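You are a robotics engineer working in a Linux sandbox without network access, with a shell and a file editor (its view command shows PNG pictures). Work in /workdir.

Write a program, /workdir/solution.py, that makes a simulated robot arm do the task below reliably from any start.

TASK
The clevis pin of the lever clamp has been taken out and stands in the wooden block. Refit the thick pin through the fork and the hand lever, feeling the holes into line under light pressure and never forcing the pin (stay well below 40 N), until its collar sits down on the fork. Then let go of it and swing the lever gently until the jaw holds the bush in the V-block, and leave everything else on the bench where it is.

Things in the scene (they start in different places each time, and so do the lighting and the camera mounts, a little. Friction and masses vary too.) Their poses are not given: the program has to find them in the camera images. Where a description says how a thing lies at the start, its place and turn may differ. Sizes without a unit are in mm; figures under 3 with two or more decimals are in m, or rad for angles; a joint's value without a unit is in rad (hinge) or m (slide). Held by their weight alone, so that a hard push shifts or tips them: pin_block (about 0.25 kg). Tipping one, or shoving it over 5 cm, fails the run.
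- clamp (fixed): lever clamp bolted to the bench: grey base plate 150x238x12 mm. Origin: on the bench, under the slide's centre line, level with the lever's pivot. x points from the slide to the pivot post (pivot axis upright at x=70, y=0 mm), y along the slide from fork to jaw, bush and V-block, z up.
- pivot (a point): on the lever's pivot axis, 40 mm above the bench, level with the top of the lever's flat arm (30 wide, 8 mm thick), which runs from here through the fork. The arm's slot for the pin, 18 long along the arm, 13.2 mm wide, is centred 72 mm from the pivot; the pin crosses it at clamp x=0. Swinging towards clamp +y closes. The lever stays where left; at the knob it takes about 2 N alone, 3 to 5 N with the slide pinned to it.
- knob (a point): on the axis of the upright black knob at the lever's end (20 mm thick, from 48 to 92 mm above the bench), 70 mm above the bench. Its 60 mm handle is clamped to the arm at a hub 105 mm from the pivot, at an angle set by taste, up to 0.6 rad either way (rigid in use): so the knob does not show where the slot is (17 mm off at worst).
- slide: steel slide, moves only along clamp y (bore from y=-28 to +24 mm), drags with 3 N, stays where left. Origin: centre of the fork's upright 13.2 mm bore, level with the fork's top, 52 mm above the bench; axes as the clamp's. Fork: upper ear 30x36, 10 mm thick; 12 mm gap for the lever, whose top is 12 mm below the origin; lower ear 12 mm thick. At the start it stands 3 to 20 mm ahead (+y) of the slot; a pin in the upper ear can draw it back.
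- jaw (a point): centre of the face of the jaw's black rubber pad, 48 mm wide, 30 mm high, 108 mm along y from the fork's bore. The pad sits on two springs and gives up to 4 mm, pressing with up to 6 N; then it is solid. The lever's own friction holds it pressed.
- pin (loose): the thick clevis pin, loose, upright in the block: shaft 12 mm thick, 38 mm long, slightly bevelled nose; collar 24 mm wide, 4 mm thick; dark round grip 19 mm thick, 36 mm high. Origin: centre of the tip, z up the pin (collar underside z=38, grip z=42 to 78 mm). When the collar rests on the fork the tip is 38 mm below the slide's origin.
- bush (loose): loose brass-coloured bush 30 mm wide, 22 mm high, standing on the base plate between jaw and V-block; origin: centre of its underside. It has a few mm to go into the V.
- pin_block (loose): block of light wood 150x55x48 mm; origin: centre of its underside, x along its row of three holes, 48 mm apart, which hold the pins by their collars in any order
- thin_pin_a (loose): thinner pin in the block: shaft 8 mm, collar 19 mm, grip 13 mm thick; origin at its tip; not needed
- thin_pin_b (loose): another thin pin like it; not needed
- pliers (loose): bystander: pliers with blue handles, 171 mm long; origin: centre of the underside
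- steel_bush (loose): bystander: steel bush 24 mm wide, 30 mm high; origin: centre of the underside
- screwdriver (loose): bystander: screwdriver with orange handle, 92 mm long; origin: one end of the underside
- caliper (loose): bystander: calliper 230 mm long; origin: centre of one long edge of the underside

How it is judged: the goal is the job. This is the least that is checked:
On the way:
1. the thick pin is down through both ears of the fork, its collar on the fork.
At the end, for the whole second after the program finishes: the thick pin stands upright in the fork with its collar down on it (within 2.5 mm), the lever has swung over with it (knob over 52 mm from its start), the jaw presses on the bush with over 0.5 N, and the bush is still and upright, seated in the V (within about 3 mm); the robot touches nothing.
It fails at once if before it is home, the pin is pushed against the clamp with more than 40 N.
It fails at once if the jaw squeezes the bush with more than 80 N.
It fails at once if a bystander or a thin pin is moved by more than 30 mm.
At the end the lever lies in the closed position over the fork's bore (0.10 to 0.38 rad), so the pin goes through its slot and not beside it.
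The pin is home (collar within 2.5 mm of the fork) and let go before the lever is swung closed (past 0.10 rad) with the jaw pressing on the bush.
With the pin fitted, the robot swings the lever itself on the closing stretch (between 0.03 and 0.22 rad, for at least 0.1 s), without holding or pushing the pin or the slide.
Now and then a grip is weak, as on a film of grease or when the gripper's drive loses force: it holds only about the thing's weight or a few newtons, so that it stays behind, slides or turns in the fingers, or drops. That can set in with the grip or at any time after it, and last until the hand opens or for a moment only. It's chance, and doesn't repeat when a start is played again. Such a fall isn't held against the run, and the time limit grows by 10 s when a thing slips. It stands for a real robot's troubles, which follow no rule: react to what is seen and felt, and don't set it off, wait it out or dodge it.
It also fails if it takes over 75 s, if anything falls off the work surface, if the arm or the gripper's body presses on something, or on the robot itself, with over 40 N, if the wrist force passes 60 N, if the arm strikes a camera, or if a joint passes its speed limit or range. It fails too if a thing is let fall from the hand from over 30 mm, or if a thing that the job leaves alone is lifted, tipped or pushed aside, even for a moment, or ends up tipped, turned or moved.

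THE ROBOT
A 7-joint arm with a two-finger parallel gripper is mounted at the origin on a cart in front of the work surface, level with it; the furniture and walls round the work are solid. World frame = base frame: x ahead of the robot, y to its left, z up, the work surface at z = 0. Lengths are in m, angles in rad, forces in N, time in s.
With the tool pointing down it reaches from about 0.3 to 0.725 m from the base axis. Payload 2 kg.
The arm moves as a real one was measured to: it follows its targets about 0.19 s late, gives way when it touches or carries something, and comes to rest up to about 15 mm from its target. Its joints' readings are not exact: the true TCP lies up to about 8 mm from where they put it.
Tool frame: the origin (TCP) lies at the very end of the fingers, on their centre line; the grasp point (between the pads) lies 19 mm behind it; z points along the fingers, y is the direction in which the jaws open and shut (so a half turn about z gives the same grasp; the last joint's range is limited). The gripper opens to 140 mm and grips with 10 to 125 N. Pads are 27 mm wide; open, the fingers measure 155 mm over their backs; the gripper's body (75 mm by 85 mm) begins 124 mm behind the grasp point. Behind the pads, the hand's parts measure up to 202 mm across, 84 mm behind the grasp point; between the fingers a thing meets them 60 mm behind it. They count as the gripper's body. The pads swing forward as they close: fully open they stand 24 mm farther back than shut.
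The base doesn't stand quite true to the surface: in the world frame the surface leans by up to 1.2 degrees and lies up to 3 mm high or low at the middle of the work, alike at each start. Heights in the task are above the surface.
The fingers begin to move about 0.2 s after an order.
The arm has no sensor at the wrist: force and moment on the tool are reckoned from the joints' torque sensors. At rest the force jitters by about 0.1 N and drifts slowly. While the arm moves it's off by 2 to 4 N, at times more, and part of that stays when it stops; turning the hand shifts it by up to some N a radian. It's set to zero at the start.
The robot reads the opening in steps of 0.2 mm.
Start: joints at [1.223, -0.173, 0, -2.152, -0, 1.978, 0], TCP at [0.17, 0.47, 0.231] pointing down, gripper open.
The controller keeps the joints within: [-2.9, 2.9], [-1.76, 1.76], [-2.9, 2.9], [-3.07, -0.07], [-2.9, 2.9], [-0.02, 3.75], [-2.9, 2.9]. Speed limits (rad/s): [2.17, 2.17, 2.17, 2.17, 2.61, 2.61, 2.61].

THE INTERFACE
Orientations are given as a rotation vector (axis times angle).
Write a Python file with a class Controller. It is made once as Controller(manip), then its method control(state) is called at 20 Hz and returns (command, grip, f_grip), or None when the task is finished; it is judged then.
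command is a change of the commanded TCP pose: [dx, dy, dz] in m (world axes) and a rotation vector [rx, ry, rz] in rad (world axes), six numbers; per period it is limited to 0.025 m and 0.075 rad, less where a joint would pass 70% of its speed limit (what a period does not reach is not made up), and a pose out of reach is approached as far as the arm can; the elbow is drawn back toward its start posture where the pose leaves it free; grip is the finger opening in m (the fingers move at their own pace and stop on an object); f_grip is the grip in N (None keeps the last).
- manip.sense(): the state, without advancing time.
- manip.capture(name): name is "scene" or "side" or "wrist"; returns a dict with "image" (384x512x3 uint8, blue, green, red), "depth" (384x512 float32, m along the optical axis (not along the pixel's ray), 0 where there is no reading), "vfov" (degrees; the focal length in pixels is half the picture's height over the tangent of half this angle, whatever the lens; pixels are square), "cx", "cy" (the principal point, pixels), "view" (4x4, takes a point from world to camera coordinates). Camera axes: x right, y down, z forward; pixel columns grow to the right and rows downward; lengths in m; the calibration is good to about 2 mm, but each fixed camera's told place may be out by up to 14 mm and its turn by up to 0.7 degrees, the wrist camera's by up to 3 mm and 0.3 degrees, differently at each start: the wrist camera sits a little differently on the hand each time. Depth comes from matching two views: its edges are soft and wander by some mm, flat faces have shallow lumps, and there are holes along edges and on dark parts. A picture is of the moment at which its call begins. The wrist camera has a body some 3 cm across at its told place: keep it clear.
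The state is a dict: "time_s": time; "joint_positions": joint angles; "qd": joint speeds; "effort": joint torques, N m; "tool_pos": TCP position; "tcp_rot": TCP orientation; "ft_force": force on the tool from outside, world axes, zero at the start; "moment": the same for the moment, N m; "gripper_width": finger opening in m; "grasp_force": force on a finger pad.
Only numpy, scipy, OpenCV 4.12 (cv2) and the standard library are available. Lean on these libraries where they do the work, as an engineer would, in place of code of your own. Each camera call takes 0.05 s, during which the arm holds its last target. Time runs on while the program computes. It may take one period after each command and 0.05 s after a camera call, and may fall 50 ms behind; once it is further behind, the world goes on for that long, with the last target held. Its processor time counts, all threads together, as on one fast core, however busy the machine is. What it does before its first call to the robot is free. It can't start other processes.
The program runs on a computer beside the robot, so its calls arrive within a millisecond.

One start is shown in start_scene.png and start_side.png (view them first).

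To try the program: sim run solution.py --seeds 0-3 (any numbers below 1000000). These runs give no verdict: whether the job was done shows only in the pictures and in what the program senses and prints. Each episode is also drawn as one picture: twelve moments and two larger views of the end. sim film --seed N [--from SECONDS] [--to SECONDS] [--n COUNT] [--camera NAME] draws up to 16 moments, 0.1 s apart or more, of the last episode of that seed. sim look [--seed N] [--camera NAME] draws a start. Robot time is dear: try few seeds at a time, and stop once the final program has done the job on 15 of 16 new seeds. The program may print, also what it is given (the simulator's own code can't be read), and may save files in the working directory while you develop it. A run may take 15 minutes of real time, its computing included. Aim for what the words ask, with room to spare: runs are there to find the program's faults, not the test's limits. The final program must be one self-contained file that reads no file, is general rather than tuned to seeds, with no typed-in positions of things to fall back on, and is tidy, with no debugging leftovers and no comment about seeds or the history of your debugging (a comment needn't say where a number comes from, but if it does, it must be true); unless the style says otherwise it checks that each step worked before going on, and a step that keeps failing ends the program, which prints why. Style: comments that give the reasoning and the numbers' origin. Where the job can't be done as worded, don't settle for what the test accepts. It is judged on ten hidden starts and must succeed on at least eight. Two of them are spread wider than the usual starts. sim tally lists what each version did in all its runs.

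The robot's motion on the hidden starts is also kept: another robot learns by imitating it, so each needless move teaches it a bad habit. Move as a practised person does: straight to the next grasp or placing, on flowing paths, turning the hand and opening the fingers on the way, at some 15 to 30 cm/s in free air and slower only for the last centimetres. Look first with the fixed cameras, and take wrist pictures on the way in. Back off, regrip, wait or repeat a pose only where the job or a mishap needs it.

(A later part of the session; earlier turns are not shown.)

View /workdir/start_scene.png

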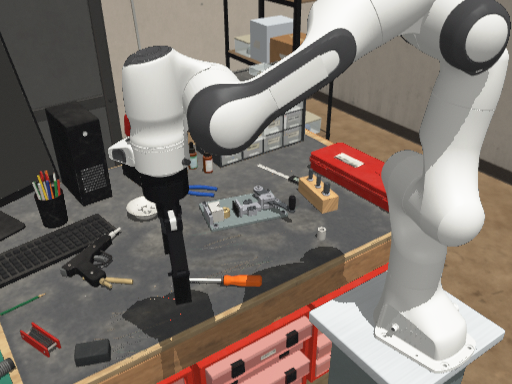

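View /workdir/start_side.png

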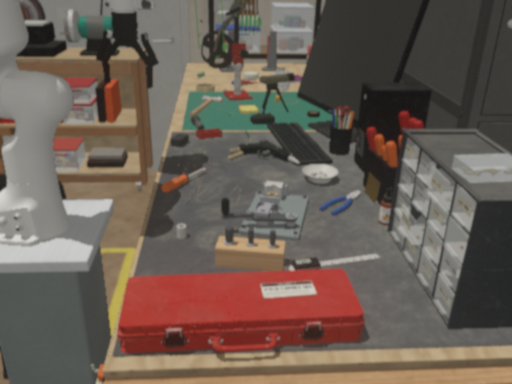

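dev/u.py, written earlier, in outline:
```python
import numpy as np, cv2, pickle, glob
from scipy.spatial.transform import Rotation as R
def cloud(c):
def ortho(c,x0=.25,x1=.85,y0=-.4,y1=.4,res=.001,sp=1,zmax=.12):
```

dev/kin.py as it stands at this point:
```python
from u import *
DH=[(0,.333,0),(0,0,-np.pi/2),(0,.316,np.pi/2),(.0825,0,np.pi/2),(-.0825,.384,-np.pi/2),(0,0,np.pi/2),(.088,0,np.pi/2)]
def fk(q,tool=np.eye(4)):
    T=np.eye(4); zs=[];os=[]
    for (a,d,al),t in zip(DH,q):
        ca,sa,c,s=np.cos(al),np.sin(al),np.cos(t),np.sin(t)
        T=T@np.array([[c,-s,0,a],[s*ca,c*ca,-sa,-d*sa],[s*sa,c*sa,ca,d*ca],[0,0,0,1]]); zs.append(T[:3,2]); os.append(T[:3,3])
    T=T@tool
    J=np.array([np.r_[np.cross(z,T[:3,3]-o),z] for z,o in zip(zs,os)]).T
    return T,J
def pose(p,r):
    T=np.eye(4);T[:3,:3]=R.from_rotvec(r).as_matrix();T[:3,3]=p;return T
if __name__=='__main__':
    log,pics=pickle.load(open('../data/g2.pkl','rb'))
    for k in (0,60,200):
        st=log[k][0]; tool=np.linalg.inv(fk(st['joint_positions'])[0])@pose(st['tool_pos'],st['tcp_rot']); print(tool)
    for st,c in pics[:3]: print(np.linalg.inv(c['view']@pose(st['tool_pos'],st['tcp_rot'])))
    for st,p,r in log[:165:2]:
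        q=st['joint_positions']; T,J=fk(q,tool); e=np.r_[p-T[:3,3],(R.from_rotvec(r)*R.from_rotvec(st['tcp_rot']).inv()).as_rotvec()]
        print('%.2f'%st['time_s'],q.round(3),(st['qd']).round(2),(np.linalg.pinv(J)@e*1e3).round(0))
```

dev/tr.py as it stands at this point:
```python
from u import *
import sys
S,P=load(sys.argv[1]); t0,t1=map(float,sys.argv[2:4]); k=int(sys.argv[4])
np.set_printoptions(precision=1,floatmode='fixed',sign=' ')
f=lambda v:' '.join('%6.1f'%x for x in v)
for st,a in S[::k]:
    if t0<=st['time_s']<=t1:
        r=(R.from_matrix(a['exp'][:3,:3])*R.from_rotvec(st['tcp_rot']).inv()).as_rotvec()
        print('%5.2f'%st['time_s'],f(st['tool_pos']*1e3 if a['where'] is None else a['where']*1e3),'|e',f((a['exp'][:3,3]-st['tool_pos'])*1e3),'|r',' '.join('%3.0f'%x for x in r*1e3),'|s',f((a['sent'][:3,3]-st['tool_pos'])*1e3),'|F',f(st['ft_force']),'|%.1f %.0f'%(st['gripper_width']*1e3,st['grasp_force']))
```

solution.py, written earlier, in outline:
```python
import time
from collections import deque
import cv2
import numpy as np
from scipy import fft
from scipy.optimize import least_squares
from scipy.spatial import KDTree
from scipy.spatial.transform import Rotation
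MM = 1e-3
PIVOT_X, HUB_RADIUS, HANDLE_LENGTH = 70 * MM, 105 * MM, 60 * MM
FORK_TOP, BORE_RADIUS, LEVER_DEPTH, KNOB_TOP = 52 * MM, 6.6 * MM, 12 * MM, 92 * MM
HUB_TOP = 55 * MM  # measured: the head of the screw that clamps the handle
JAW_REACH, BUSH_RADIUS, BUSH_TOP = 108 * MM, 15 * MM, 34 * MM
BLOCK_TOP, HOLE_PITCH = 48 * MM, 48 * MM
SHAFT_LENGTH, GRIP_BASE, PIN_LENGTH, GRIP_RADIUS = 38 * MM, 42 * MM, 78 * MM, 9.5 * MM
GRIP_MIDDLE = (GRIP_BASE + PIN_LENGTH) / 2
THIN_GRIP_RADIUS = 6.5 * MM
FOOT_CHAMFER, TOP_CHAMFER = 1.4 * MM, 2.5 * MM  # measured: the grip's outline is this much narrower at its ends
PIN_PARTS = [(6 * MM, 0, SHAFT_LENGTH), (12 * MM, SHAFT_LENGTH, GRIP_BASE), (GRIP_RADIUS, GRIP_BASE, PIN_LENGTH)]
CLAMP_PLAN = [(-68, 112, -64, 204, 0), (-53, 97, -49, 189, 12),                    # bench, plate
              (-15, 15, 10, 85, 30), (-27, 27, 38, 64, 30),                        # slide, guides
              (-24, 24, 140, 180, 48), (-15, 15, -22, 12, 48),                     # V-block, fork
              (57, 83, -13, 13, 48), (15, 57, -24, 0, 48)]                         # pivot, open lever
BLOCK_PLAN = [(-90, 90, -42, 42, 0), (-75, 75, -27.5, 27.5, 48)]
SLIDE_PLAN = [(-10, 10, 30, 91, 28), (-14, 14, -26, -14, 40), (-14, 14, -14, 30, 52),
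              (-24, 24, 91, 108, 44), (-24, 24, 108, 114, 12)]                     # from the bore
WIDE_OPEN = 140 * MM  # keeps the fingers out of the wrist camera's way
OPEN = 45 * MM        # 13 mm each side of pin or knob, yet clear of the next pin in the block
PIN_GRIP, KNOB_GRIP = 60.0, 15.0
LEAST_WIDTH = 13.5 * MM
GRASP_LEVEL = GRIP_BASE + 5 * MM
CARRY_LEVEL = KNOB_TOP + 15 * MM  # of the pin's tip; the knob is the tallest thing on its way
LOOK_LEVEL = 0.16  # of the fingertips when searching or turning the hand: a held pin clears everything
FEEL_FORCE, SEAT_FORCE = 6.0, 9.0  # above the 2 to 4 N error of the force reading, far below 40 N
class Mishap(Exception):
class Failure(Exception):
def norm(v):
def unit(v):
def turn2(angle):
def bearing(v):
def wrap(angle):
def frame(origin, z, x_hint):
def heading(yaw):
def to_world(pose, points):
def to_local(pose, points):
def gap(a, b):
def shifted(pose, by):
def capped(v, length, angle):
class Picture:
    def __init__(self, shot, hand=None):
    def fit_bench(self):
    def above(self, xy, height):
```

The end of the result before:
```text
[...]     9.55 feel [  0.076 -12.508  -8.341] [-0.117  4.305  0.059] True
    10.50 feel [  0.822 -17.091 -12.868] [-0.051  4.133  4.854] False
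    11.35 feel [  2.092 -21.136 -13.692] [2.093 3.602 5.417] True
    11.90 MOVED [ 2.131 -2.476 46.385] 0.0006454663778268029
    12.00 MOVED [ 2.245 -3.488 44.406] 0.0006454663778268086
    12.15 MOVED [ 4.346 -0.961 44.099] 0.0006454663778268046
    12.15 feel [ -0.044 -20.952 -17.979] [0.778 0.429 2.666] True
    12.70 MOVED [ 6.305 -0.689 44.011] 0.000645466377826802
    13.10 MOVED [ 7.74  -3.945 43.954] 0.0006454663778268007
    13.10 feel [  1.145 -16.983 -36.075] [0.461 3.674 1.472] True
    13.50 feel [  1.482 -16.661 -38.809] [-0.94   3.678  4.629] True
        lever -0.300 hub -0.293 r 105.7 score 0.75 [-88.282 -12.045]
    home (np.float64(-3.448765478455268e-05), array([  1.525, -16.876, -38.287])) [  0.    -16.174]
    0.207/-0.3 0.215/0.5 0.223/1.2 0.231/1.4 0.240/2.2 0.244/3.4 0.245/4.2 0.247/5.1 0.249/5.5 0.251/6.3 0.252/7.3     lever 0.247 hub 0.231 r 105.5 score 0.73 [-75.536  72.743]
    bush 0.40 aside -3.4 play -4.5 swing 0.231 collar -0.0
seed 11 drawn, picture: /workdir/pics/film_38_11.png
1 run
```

```bash
cd /workdir; sim film --seed 17 --from 7 --to 26 --n 16 --camera side
```

View /workdir/pics/film_37_17.png

```text
picture: /workdir/pics/part_0_17.png
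```

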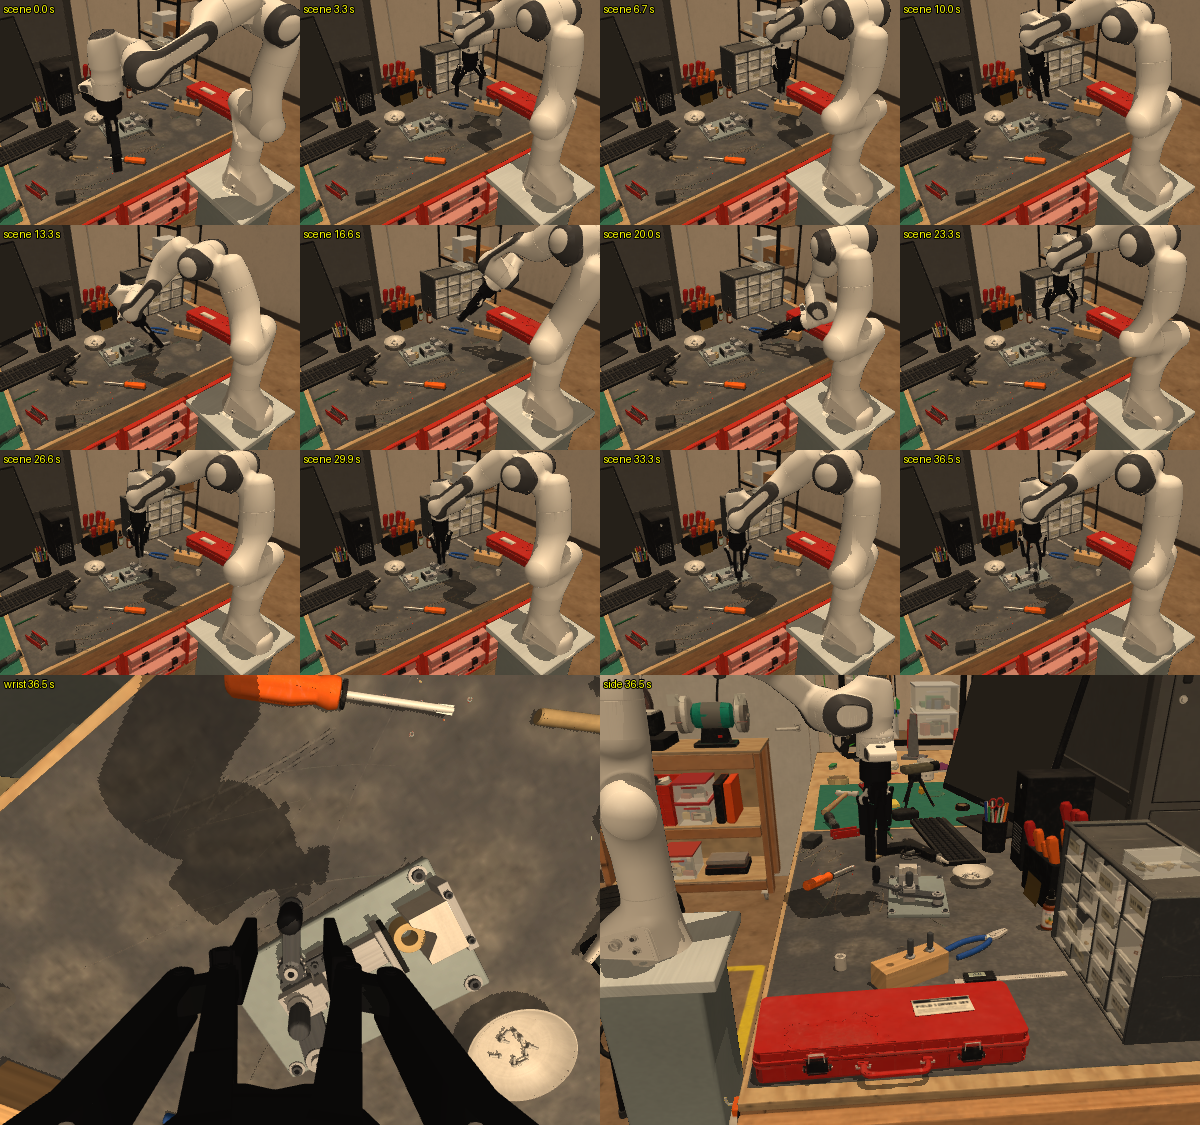

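```bash
cd /workdir/dev; cat > t18.py <<'E'
from u import *
import sys,time,io,contextlib; sys.path.insert(0,'..')
from solution import *
from kin import pose
np.set_printoptions(precision=1)
def run(g):
    try:
        while True: next(g)
    except StopIteration as e: return e.value
ims=[]
for f in sorted(glob.glob('../data/run*'))[-12:]:
  if 'edfa' in f: continue
  with contextlib.redirect_stdout(io.StringIO()):
    S,P=load(f); fx=[Picture(p[2]) for p in P[:2]]
    _,o,y=run(place_plan(CLAMP_PLAN, Picture.metal, fx, np.array([.51,0]),np.array([.22,.45]), np.arange(-np.pi, np.pi, 0.13), 8 * MM))
    n,st,c=P[-1]; pic=Picture(c,pose(st['tool_pos'],st['tcp_rot']))
    score, o1, y1 = run(place_plan(CLAMP_PLAN, Picture.metal, [pic], o, .04, y + np.arange(-.3, .3, 0.05), 3 * MM))
    plate,ps=run(fit_turned(pic, PLATE_OUTLINE, o1, y1 + np.arange(-8, 9) * 0.008, 8 * MM))
  b,bs=fit_outline(pic,BUSH_OUTLINE,shifted(plate,.138*plate[:3,1]),8*MM)
  print(f[-8:],'%.3f %.2f %.2f'%(bearing(plate[:3,0]),ps,bs),to_local(plate,b[:3,3])*1e3)
  X,Y=np.meshgrid(np.arange(-35,35,.2),np.arange(190,100,-.2)); uv=pic.pixels(to_world(plate,np.dstack([X,Y,X*0+34])*MM))
  im=cv2.remap(pic.image,uv,None,cv2.INTER_CUBIC); cv2.line(im,(175,0),(175,450),(255,0,255)); ims.append(im)
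ims=ims[-8:]
cv2.imwrite('../pics/a.png',np.vstack([np.hstack(ims[:4]),np.hstack(ims[4:])]))
E
OMP_NUM_THREADS=1 python t18.py
```

View /workdir/pics/a.png

```text
4a23.pkl -0.294 0.52 0.60 [ -0.3 135.3   0. ]
a516.pkl -0.288 0.28 0.49 [ -2.1 132.6   0. ]
fcd5.pkl 0.167 0.44 0.22 [  2.1 145.7   0. ]
fd1a.pkl -0.319 0.26 0.30 [ -7. 131.   0.]
02a8.pkl -0.190 0.40 0.31 [ -0.8 130.5  -0. ]
fc39.pkl -0.314 0.30 0.15 [ -6.6 130.    0. ]
ffc9.pkl -0.151 0.48 0.49 [  1.6 135.4   0. ]
0a8d.pkl -0.287 0.52 0.60 [ -0.  135.4   0. ]
2d1f.pkl -0.109 0.46 0.35 [ -3.  130.1   0. ]
6038.pkl -0.287 0.35 0.48 [ -1.1 133.   -0. ]
93fd.pkl -0.095 0.52 0.62 [  0.  135.6   0. ]
```

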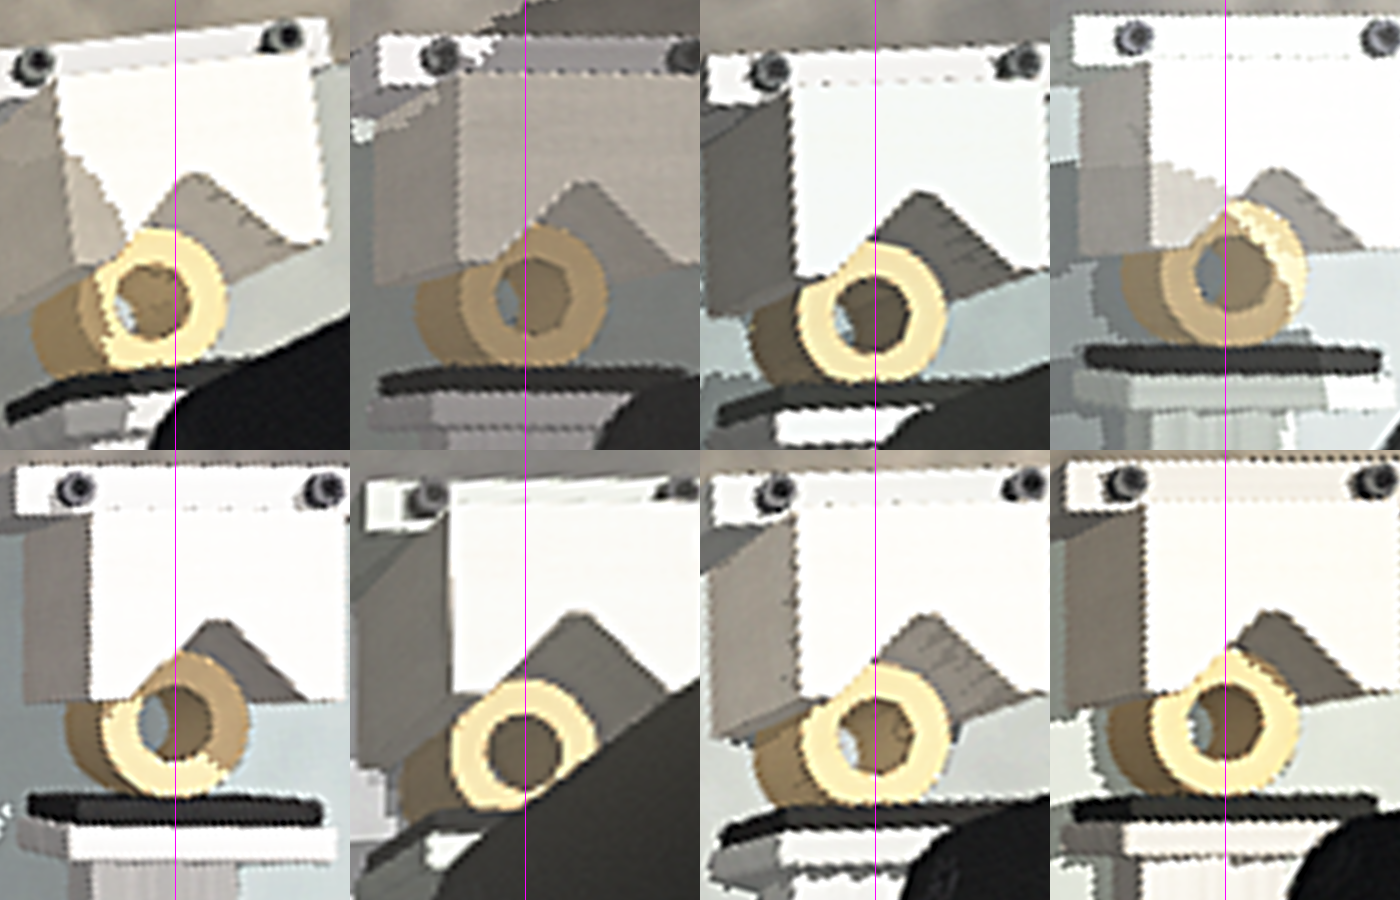

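```bash
cd /workdir/dev; python - <<'E'
from u import *
for k in ('edfa','ffc9','a516'):
    S,P=load(k); print(k,' '.join('%.2f:%.1f/%.0f'%(s['time_s'],s['gripper_width']*1e3,s['grasp_force']) for s,a in S if 4.4<s['time_s']<11))
E
python tr.py 2d1f 5 9.5 2;  python tr.py a516 0 8.5 3
```

```text
edfa 4.45:44.9/0 4.50:44.9/0 4.55:44.9/0 4.60:44.9/0 4.65:44.9/0 4.70:44.9/0 4.75:44.9/0 4.80:44.9/0 4.85:44.9/0 4.90:44.9/0 4.95:44.9/0 5.00:44.9/0 5.05:44.9/0 5.10:44.9/0 5.15:44.9/0 5.20:35.1/0 5.25:22.6/0 5.30:16.2/59 5.40:16.2/59 5.45:16.2/59 5.50:16.2/59 5.55:16.2/59 5.60:16.2/59 5.65:16.2/59 5.75:16.2/59 5.80:16.2/59 5.85:16.2/59 5.90:16.2/59 5.95:16.2/59 6.00:16.2/59 6.05:16.2/59 6.10:16.2/59 6.15:16.2/59 6.20:18.1/18 6.25:18.6/7 6.30:18.6/6 6.35:18.6/6 6.40:18.6/6 6.45:18.6/6 6.50:18.6/6 6.55:18.6/6 6.60:18.6/6 6.65:18.6/6 6.70:18.6/6 6.75:18.6/6 6.80:18.6/6 6.85:18.6/6 6.90:18.6/6 6.95:18.6/6 7.05:18.6/6 7.10:18.6/6 7.15:18.6/6 7.20:18.6/6 7.25:18.6/6 7.30:18.6/6 7.35:18.6/6 7.40:18.6/6 7.45:18.6/6 7.55:18.6/6 7.60:18.6/6 7.65:18.6/6 7.70:18.6/6 7.80:18.6/6 7.85:18.6/6 7.90:18.6/6 7.95:18.6/6 8.00:18.6/6 8.05:18.6/6 8.10:18.6/6 8.15:18.6/6 8.20:18.6/6 8.25:18.6/6 8.35:18.6/6 8.40:18.6/6 8.45:18.6/6 8.50:18.6/6 8.55:18.6/6 8.60:18.6/6 8.65:18.6/6 8.70:18.6/6 8.75:18.6/6 8.80:18.6/6 8.85:18.6/6 8.90:18.6/7 9.00:18.7/7 9.05:18.7/5 9.10:18.7/4 9.20:18.7/5 9.25:18.6/6 9.30:18.6/6 9.35:18.6/6 9.40:18.6/6 9.45:18.6/8 9.50:18.6/8 9.55:18.6/8 9.60:15.6/63 9.65:15.6/63 9.75:15.6/63 9.85:15.6/63 9.90:15.6/63 9.95:15.6/63 10.00:15.6/63 10.05:15.6/63 10.10:15.6/63 10.15:15.6/63 10.20:15.6/63 10.25:15.6/63 10.30:15.6/63 10.40:15.6/63 10.45:15.6/63 10.50:15.6/63 10.55:15.6/63 10.60:15.6/63 10.65:15.6/63 10.70:15.6/63 10.75:15.6/64 10.80:15.6/64 10.85:15.6/64 10.90:15.6/64 10.95:15.6/64
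ffc9 4.45:44.9/0 4.50:44.9/0 4.55:44.9/0 4.60:44.9/0 4.65:44.9/0 4.70:44.9/0 4.75:44.9/0 4.80:44.9/0 4.85:44.9/0 4.90:35.1/0 4.95:22.6/0 5.00:15.9/59 5.10:15.9/59 5.15:15.9/59 5.20:15.9/59 5.25:15.9/59 5.30:15.9/59 5.35:15.9/59 5.45:15.9/59 5.50:15.9/59 5.55:15.9/59 5.60:15.9/59 5.65:15.9/59 5.70:15.9/59 5.75:15.9/59 5.80:15.9/59 5.85:15.9/59 5.90:15.9/59 5.95:15.9/59 6.00:15.9/59 6.05:15.9/59 6.10:15.9/59 6.15:15.9/59 6.20:15.9/59 6.25:15.9/59 6.30:15.9/59 6.35:15.9/59 6.40:15.9/59 6.45:15.9/59 6.50:15.9/59 6.55:15.9/59 6.60:15.9/59 6.65:15.9/59 6.70:15.9/59 6.75:15.9/59 6.85:15.9/59 6.90:15.9/59 6.95:15.9/59 7.00:15.9/59 7.05:15.9/59 7.10:15.9/59 7.15:15.9/59 7.20:15.9/59 7.25:15.9/59 7.35:15.9/59 7.40:15.9/59 7.45:15.9/59 7.50:15.9/59 7.60:15.9/59 7.65:15.9/59 7.70:15.9/59 7.75:15.9/59 7.80:15.9/59 7.85:15.9/59 7.90:15.9/59 7.95:15.9/59 8.00:15.9/59 8.05:15.9/59 8.15:15.9/59 8.20:16.7/44 8.25:18.4/10 8.30:18.6/8 8.35:15.4/64 8.40:15.4/64 8.45:15.4/64 8.50:15.4/64 8.55:15.4/64 8.60:15.4/64 8.65:15.4/64 8.70:15.4/64 8.80:15.4/64 8.85:15.4/64 8.90:15.4/64 8.95:15.4/64 9.00:15.4/64 9.05:15.4/64 9.10:15.4/64 9.15:15.4/64 9.20:15.4/64 9.25:15.4/64 9.35:15.4/64 9.40:15.4/64 9.50:15.4/64 9.55:15.4/64 9.60:15.4/64 9.65:15.4/64 9.70:15.4/64 9.75:15.4/64 9.80:15.4/64 9.85:15.4/64 9.90:15.4/64 9.95:15.4/64 10.05:15.4/64 10.10:15.4/64 10.15:15.4/64 10.20:15.4/64 10.30:15.4/64 10.35:15.4/64 10.40:15.4/64 10.45:15.4/64 10.50:15.4/64 10.55:15.4/64 10.60:15.4/64 10.65:15.4/64 10.70:15.4/64 10.75:15.4/64 10.85:15.4/64 10.90:15.4/64
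a516 4.45:44.9/0 4.50:44.9/0 4.55:44.9/0 4.60:44.9/0 4.65:44.9/0 4.70:44.9/0 4.75:44.9/0 4.80:35.1/0 4.85:22.6/0 4.90:15.9/59 5.00:15.9/59 5.05:15.9/59 5.10:15.9/59 5.15:15.9/59 5.20:15.9/59 5.25:15.9/59 5.30:15.9/59 5.40:15.9/59 5.45:15.9/59 5.50:15.9/59 5.55:15.9/59 5.60:15.9/59 5.65:15.9/59 5.70:15.9/59 5.75:15.9/59 5.80:15.9/59 5.85:15.9/59 5.90:15.9/59 5.95:15.9/59 6.00:15.9/59 6.05:15.9/59 6.10:15.9/59 6.15:15.9/59 6.20:15.9/59 6.25:15.9/59 6.30:15.9/59 6.35:15.9/59 6.40:15.9/59 6.45:15.9/59 6.50:15.9/59 6.55:15.9/59 6.60:15.9/59 6.65:15.9/59 6.70:15.9/59 6.75:15.9/59 6.80:15.9/59 6.85:15.9/59 6.95:15.9/59 7.00:15.9/59 7.05:15.9/59 7.10:15.9/59 7.15:15.9/59 7.20:15.9/59 7.25:15.9/59 7.30:15.9/59 7.35:15.9/59 7.45:15.9/59 7.50:15.9/59 7.55:15.9/59 7.60:15.9/59 7.70:15.9/59 7.75:15.9/59 7.80:15.9/59 7.85:15.9/59 7.90:15.9/59 7.95:15.9/59 8.00:15.9/59 8.05:15.9/59 8.10:15.9/59 8.15:15.9/59 8.25:15.9/59 8.30:15.9/59 8.35:15.9/59 8.40:15.9/59 8.45:15.9/59 8.50:15.9/59 8.55:15.9/59 8.60:15.9/60 8.65:15.9/59 8.70:15.9/59 8.75:15.9/59 8.80:15.9/59 8.90:15.9/59 8.95:15.9/59 9.00:15.9/59 9.05:15.9/59 9.10:15.9/59 9.15:15.9/59 9.20:15.9/59 9.25:15.9/59 9.30:15.9/59 9.35:15.9/59 9.45:15.9/59 9.55:15.9/59 9.60:15.9/59 9.65:15.9/59 9.70:15.9/59 9.75:15.9/59 9.80:15.9/59 9.85:15.9/59 9.90:15.9/59 9.95:15.9/59 10.00:15.9/59 10.10:15.9/59 10.15:15.9/59 10.20:15.9/59 10.30:15.9/59 10.35:15.9/59 10.40:15.9/59 10.45:15.9/59 10.50:15.9/59 10.55:15.9/59 10.60:15.9/59 10.65:15.9/59 10.70:15.9/59 10.75:15.9/59 10.85:15.9/59 10.95:15.9/60
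 5.03  452.5 -137.8  109.4 |e    0.5   -1.2   -0.1 |r  18   3   3 |s    4.0   -2.5  -28.1 |F   -2.6   -0.4    0.6 |44.9 0
 5.17  451.2 -139.1   94.6 |e    1.7    0.2    0.4 |r  17  -0   4 |s    8.9    2.9  -25.5 |F   -3.3    0.3    1.1 |44.9 0
 5.28  452.2 -139.6   85.4 |e    0.6    1.1   -1.4 |r  18   2   4 |s    4.9    3.6  -21.2 |F   -2.3   -0.4    1.8 |44.9 0
 5.38  454.2 -137.5   75.7 |e   -1.5    0.0   -1.2 |r  18   8   3 |s    3.2   -1.0  -10.5 |F   -1.8   -1.7    2.3 |44.9 0
 5.47  452.8 -135.9   67.7 |e   -0.2   -1.0    0.5 |r  18   4   2 |s    6.0   -3.6   -0.5 |F   -3.0   -0.5    0.6 |44.9 0
 5.58  452.5 -136.7   64.4 |e    0.1   -0.1    0.9 |r  20   2   2 |s   -0.2    0.5    2.6 |F   -2.3    0.3   -0.6 |44.9 0
 5.67  452.3 -137.9   64.2 |e    0.2    1.1    0.5 |r  21   2   2 |s    0.9    2.7    2.6 |F   -2.5    0.5    0.1 |44.9 0
 5.78  452.3 -138.2   64.3 |e    0.3    1.4    0.5 |r  21   2   3 |s    0.7    3.0    2.5 |F   -2.9   -0.1    0.0 |35.1 0
 5.88 -134.3  -92.6  -41.8 |e   -0.3    0.7   -0.0 |r  20   3   2 |s   -1.0    1.4    1.5 |F   -1.1    1.2   -0.3 |15.9 59
 6.03 -134.1  -92.0  -41.7 |e   -0.5    0.1   -0.1 |r  20   4   2 |s   -1.6   -0.9   19.6 |F   -1.8    1.7   -2.0 |15.9 59
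 6.12 -134.0  -92.2  -41.4 |e   -0.5    0.3    1.3 |r  20   4   2 |s   -1.1   -1.6   38.7 |F   -2.5    1.7   -2.5 |15.9 59
 6.22 -133.3  -91.9  -36.6 |e   -1.1    0.1    2.7 |r  19   6   2 |s   -3.5   -2.5   53.1 |F   -4.0   -0.2   -2.3 |21.5 0
 6.38 -153.5 -103.9  -24.5 |e   -3.0   -1.2    6.7 |r  13   8   0 |s   -9.9   -5.4   29.0 |F   -4.4   -1.4   -0.4 |21.5 0
 6.47 -153.2 -103.8   -6.8 |e   -3.1   -1.2   -5.4 |r  12  11  -3 |s  -10.6   -5.7   -4.9 |F   -3.4    1.4    0.9 |21.5 0
 6.58 -155.3 -104.8    2.1 |e   -1.0   -0.6  -12.1 |r  14  10  -3 |s    1.8   -3.8  -20.1 |F   -3.4    2.3    1.8 |21.5 0
 6.67  451.8 -137.0  115.7 |e    0.0    0.0    0.0 |r  18   2  -0 |s   -0.5   -0.5    5.1 |F   -3.3    0.4    0.5 |21.5 0
 6.83  451.1 -137.4  105.1 |e    0.7    0.4   10.6 |r  21  -7  -1 |s   -2.7    1.2   29.5 |F   -3.4   -0.9   -0.5 |21.5 0
 6.92  450.9 -137.4  106.8 |e    0.9    0.3    8.9 |r  21  -8  -2 |s   -3.8    2.1   21.9 |F   -3.6   -0.1   -0.1 |21.5 0
 7.03  451.9 -138.1  115.8 |e   -0.1    1.1   -0.1 |r  21  -1   1 |s   -0.5    3.1    1.6 |F   -2.1   -0.4    0.9 |43.2 0
 7.22  452.8 -138.5  124.2 |e   -0.9    1.5   -9.6 |r  21  10   3 |s   -1.3    4.2  -50.7 |F   -2.1   -1.2   -0.9 |44.9 0
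 7.33  450.3 -136.6  119.5 |e    1.8   -0.4  -13.0 |r  17   2   2 |s    8.4   -1.3  -63.5 |F   -3.1   -1.7    1.4 |44.9 0
 7.42  451.2 -134.5   99.8 |e    1.4   -2.4   -9.0 |r  14   3   0 |s    7.7   -4.5  -38.1 |F   -1.9    1.7    2.1 |44.9 0
 7.53  452.5 -135.3   73.8 |e    0.7   -1.6    1.1 |r  18   3  -1 |s    8.8   -4.3   -0.3 |F   -3.7   -1.2   -2.1 |44.9 0
 7.62  451.4 -137.0   58.8 |e    2.1    0.2    7.3 |r  20  -4   1 |s    0.9    2.0   18.4 |F   -2.4   -1.0   -2.0 |44.9 0
 7.72  452.3 -138.3   58.5 |e    1.2    1.5    6.2 |r  21  -3   2 |s   -3.1    4.8   14.1 |F   -3.3   -0.0   -0.5 |44.9 0
 7.83  454.1 -138.4   63.7 |e   -0.5    1.5    1.0 |r  21   1   1 |s   -4.1    3.9    3.6 |F   -2.7   -1.8   -0.4 |44.9 0
 7.92  454.1 -137.3   66.7 |e   -0.6    0.5   -2.0 |r  20   3   0 |s    0.0    0.7   -2.7 |F   -1.2   -0.2    0.1 |44.9 0
 8.03  454.0 -136.9   66.6 |e   -0.5    0.1   -1.9 |r  20   3  -0 |s    1.4    0.1   -2.0 |F   -1.3   -0.4    0.0 |44.9 0
 8.12  453.2 -137.0   66.1 |e    0.3    0.2   -1.4 |r  20   1   1 |s    3.1    0.7   -1.5 |F   -1.8   -0.1   -1.1 |35.1 0
 8.22 -133.7  -92.2  -41.8 |e    0.1    0.4   -1.7 |r  20   2   1 |s    1.8    1.2   -2.8 |F   -2.2   -0.1   -0.2 |15.8 59
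 8.38 -133.8  -92.1  -42.0 |e    0.2    0.3   -1.5 |r  20   2   1 |s   -1.2    1.2   16.4 |F   -2.6    0.7    1.3 |15.8 59
 8.47 -133.7  -92.1  -41.8 |e    0.1    0.3   -0.0 |r  20   2   1 |s   -1.2   -0.6   35.8 |F   -3.1    1.2   -1.7 |15.8 59
 8.57 -133.4  -91.8  -38.5 |e   -0.2    0.0    3.0 |r  19   3   0 |s   -1.8   -2.1   54.8 |F   -4.1    0.4   -3.5 |15.8 59
 8.72 -133.3  -91.3  -18.4 |e   -0.4   -0.4    3.3 |r  16   0   1 |s   -4.9   -3.1   59.0 |F   -3.0   -0.3   -0.2 |15.8 59
 8.82 -132.1  -91.3    0.5 |e   -1.5   -0.3    3.3 |r  14   5   2 |s   -4.9   -2.4   52.5 |F   -1.9    0.1   -1.1 |15.8 59
 8.93 -133.7  -90.3   21.0 |e   -0.1   -1.4    2.0 |r  12   2  -0 |s    8.6    0.1   33.0 |F   -4.3   -1.5   -0.4 |15.8 59
 9.03 -133.1  -88.9   39.9 |e    0.6   -2.0   -1.0 |r  12  -0  -4 |s   27.5   11.0    7.7 |F   -4.3    0.9    1.5 |15.8 59
 9.12 -127.1  -86.1   51.2 |e    0.4   -1.1   -1.9 |r  15   2  -4 |s   46.4   21.0   -3.2 |F   -4.8   -0.5   -0.0 |15.8 59
 9.22 -117.1  -80.2   54.2 |e    1.9    0.7   -0.8 |r  19  -3  -2 |s   68.0   29.5   -2.7 |F   -5.8    0.8    0.4 |15.8 59
 9.32  -98.3  -69.7   53.6 |e    0.7    2.2    0.1 |r  21  -2  -1 |s   66.7   36.1   -1.3 |F   -3.6   -1.0    0.3 |15.8 59
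 9.43  -73.3  -54.8   52.9 |e   -2.4    2.5   -0.1 |r  20   3   0 |s   58.2   35.3   -0.0 |F   -4.3    0.6   -1.4 |15.8 59
 0.00  170.2  469.4  230.5 |e    0.0    0.0    0.0 |r  -0  -0  -0 |s   -0.0   -0.0   -0.0 |F    0.0    0.0    0.0 |139.9 0
 0.25  170.2  469.4  230.5 |e    0.0    0.0   -0.0 |r   0   0  -0 |s   -0.0    0.0   -0.0 |F   -0.1   -0.0    0.0 |139.9 0
 0.40  170.2  469.4  230.5 |e   -0.0    0.0   -0.0 |r   0   0  -0 |s    2.4   -6.7    0.5 |F   -0.2    0.0   -0.1 |139.9 0
 0.55  170.7  468.6  229.8 |e    0.1   -0.2    0.5 |r   1  -1  -1 |s   12.2  -22.4    1.1 |F   -1.8   -0.3    0.3 |139.9 0
 0.70  177.3  459.5  227.3 |e   -2.0    0.8    1.9 |r   5  -5   2 |s   16.3  -40.3    1.5 |F   -3.5    3.3    0.6 |139.9 0
 0.85  190.3  439.4  226.0 |e   -4.0    1.6    0.5 |r   1  -9   4 |s   20.1  -55.0   -4.5 |F   -4.4    1.5   -0.2 |139.9 0
 1.00  203.5  409.5  223.7 |e   -0.0    1.4   -1.3 |r  -7 -13   5 |s   31.0  -59.1   -9.2 |F   -3.6    0.9   -1.6 |139.9 0
 1.15  223.0  373.5  218.4 |e    0.7    1.7   -0.9 |r -11  -6   4 |s   30.8  -57.3   -8.1 |F   -3.4    1.8   -0.0 |139.9 0
 1.30  243.4  336.5  212.3 |e    1.0    2.4    0.1 |r  -8  -4   4 |s   32.0  -55.0   -6.5 |F   -1.9    2.1    0.1 |139.9 0
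 1.45  263.3  301.6  207.5 |e    1.6    1.0   -0.1 |r  -5  -2   2 |s   34.0  -56.1   -7.5 |F   -2.4    2.5   -0.5 |139.9 0
 1.60  285.0  266.6  202.6 |e    0.5   -0.3   -0.2 |r  -6   0   4 |s   31.9  -56.9   -7.4 |F   -3.3   -0.4    1.4 |139.9 0
 1.75  305.0  229.9  197.3 |e    1.2    0.2    0.2 |r  -2   2   4 |s   36.3  -54.8   -7.1 |F   -4.0    1.3   -1.4 |139.9 0
 1.90  325.9  196.0  192.7 |e    0.8   -2.2   -0.2 |r  -6   4   1 |s   36.5  -59.7   -9.9 |F   -1.8    1.4    0.3 |139.9 0
 2.05  346.8  158.6  188.2 |e    0.5   -1.0   -0.7 |r  -3   8   2 |s   41.9  -56.8  -10.6 |F   -2.2    1.2   -0.1 |139.9 0
 2.20  366.1  123.2  182.0 |e    1.8   -1.9    0.4 |r  -0   9   1 |s   46.0  -61.9   -7.9 |F   -4.6    3.1    0.5 |139.9 0
 2.35  387.5   87.8  176.4 |e    1.0   -2.7    1.0 |r   3   6   0 |s   44.2  -63.4   -7.7 |F   -2.6    1.1    0.7 |139.9 0
 2.55  416.4   36.6  170.5 |e   -0.4    0.1    0.3 |r  19  15  -0 |s   39.8  -49.7   -8.4 |F   -2.3    1.3   -0.6 |139.9 0
 2.70  431.6    6.4  166.2 |e    5.0   -6.0   -0.5 |r  24   3  -7 |s   55.7  -73.1  -11.6 |F   -3.8    3.1   -0.7 |139.9 0
 2.85  458.7  -31.5  162.5 |e   -1.5   -4.3   -1.7 |r  16   7   3 |s   43.3  -67.6  -14.2 |F    0.0    2.5    0.8 |139.9 0
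 3.00  480.1  -78.3  154.9 |e   -2.3    6.3    0.9 |r  24   1   5 |s   44.4  -48.8   -8.0 |F   -1.1    0.2   -0.3 |139.9 0
 3.20  506.0 -118.9  148.1 |e   -1.2   -0.6    1.1 |r  21   1  -1 |s   34.2  -48.4   -4.9 |F   -2.3    1.8    0.1 |139.9 0
 3.35  521.4 -143.2  145.7 |e   -0.2   -5.3   -0.5 |r  19   2 -12 |s   15.8  -36.6   -7.7 |F   -1.7    2.3    1.7 |139.9 0
 3.50  529.5 -170.7  141.4 |e    0.1    3.7    0.1 |r  19   5   7 |s  -16.0   -4.2  -11.2 |F   -1.5    1.8    0.7 |130.1 0
 3.65  522.2 -182.2  131.6 |e    1.9    4.4    1.8 |r  18   0  -2 |s  -17.6   -3.1   -8.9 |F   -0.6    2.5    0.9 |92.7 0
 3.80  511.8 -182.2  121.1 |e   -0.9   -2.2    1.7 |r  15   4  -5 |s   -9.0  -10.3   -9.2 |F   -2.5    2.2   -2.4 |55.2 0
 3.95  503.7 -187.2  113.7 |e   -0.5   -0.6    0.6 |r  18   4  -2 |s    2.4   -0.7  -21.9 |F   -3.7    2.5   -1.1 |44.9 0
 4.15  501.0 -188.9  100.4 |e    1.1    0.7   -1.4 |r  17   5  -1 |s    7.6    0.9  -29.4 |F   -2.6    2.0    0.1 |44.9 0
 4.30  502.2 -186.9   85.5 |e   -0.3   -1.1   -2.8 |r  17   6  -2 |s    4.3   -1.5  -22.3 |F   -0.3    2.8   -1.2 |44.9 0
 4.45  502.6 -186.7   69.4 |e   -0.6   -0.3    0.4 |r  18   8  -1 |s    5.6   -2.5   -2.9 |F   -2.5    2.2    0.4 |44.9 0
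 4.60  501.6 -188.0   62.8 |e    0.2    1.2    1.4 |r  19   5   1 |s   -1.0    0.9    4.3 |F   -4.1    2.9   -1.2 |44.9 0
 4.75  502.1 -187.1   62.6 |e   -0.2    0.2    1.0 |r  16   6  -0 |s   -1.4   -2.0    5.3 |F   -2.8    4.3   -0.9 |44.9 0
 4.90   13.7 -309.5  -41.8 |e   -0.8   -0.6    0.7 |r  14   7  -1 |s   -3.2   -3.6    4.2 |F   -1.5    1.7   -0.2 |15.9 59
 5.10   13.8 -310.7  -41.3 |e   -0.7    0.6    0.6 |r  15   8  -3 |s   -2.6   -0.2   29.6 |F   -2.6    2.8   -0.8 |15.9 59
 5.25   14.3 -310.0  -36.0 |e   -1.1    0.0    2.7 |r  16   9  -3 |s   -3.8   -1.3   53.1 |F   -2.0    2.8   -1.5 |15.9 59
 5.45   14.7 -309.3   -5.3 |e   -1.4   -0.3    0.9 |r  14  10  -2 |s   -6.9   -2.3   52.5 |F   -1.4    1.8   -1.6 |15.9 59
 5.60   12.9 -309.6   22.2 |e    0.6   -0.1    1.5 |r  14   7  -3 |s   -2.3    5.9   35.5 |F   -1.7    1.2   -0.8 |15.9 59
 5.75   13.5 -305.5   46.7 |e   -0.1   -0.8   -1.5 |r  15   7  -2 |s   -7.0   26.2    9.1 |F   -1.1    2.1    0.1 |15.9 59
 5.90   12.1 -291.9   54.3 |e    0.5   -1.3   -0.3 |r  14   4  -1 |s    6.7   43.5    6.0 |F   -3.8    0.6   -0.2 |15.9 59
 6.05   11.1 -265.1   53.6 |e    0.3   -1.2    0.7 |r  15   2   1 |s    8.4   58.1    5.6 |F    1.0    2.1   -1.0 |15.9 59
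 6.20   10.4 -227.8   54.6 |e   -0.4   -0.3   -0.9 |r  16   6   3 |s    9.4   63.0    1.5 |F   -1.5    0.7   -2.2 |15.9 59
 6.35    7.4 -186.1   54.5 |e    0.7   -0.5   -1.5 |r  18   6   3 |s   18.2   62.3   -1.3 |F   -1.1    1.9   -1.1 |15.9 59
 6.50    3.9 -145.5   53.8 |e    2.7    0.4   -1.5 |r  20   7   2 |s   21.5   65.8   -1.7 |F   -3.5    1.2   -1.3 |15.9 59
 6.65    3.5 -105.1   52.5 |e    1.6    2.2   -0.9 |r  21   8   2 |s   15.6   65.0   -0.9 |F   -2.2    1.2    2.2 |15.9 59
 6.80    4.1  -62.7   50.5 |e   -0.9    1.3    0.5 |r  19  10   1 |s    8.2   45.9    3.1 |F    1.0    2.4   -0.4 |15.9 59
 7.00    2.1  -22.0   48.8 |e    0.2    0.3    1.8 |r  16   6  -1 |s   10.5   19.5   -0.2 |F    1.0    5.3   -0.1 |15.9 59
 7.15    1.7   -8.0   48.6 |e    0.2    2.1   -0.0 |r  14   6  -0 |s    5.0    6.7  -14.0 |F   -1.2    1.2   -0.9 |15.9 59
 7.30   -0.1   -1.1   42.8 |e    1.0   -0.4   -1.2 |r  14   4  -1 |s    5.8   -2.0  -19.9 |F   -3.7    2.7    1.7 |15.9 59
 7.50    0.8   -0.8   26.7 |e    0.1    0.1   -0.1 |r  16   5  -3 |s    4.8    1.0  -10.1 |F   -2.1    1.4    0.1 |15.9 59
 7.70    1.0   -0.4   16.0 |e   -0.7    0.3   -0.9 |r  14   8  -2 |s    4.0    0.8   -6.4 |F   -1.4    1.2   -0.6 |15.9 59
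 7.85    0.1   -0.3   13.0 |e   -0.1    0.3   -2.3 |r  14   8  -2 |s    5.7    0.2   -8.9 |F   -1.5    1.2    0.4 |15.9 59
 8.00   -0.6    0.8    8.4 |e    0.4   -0.8   -0.4 |r  14   6  -2 |s    6.1   -2.8   -3.9 |F   -1.4    1.5    1.7 |15.9 59
 8.15   -0.3    0.9    4.3 |e    0.0   -0.8    1.3 |r  14   4  -1 |s    4.4   -2.2   -1.3 |F   -1.8    1.4    0.0 |15.9 59
 8.35    0.2    0.0    3.0 |e   -0.3    0.1   -0.9 |r  14   6  -0 |s    4.3   -0.7   -7.6 |F   -2.1    1.5   -0.6 |15.9 59
 8.50   -0.4    0.6   -0.1 |e    0.3   -0.6   -0.7 |r  14   7  -2 |s    6.3   -2.2   -6.1 |F   -0.3    2.7   -1.5 |15.9 59
```

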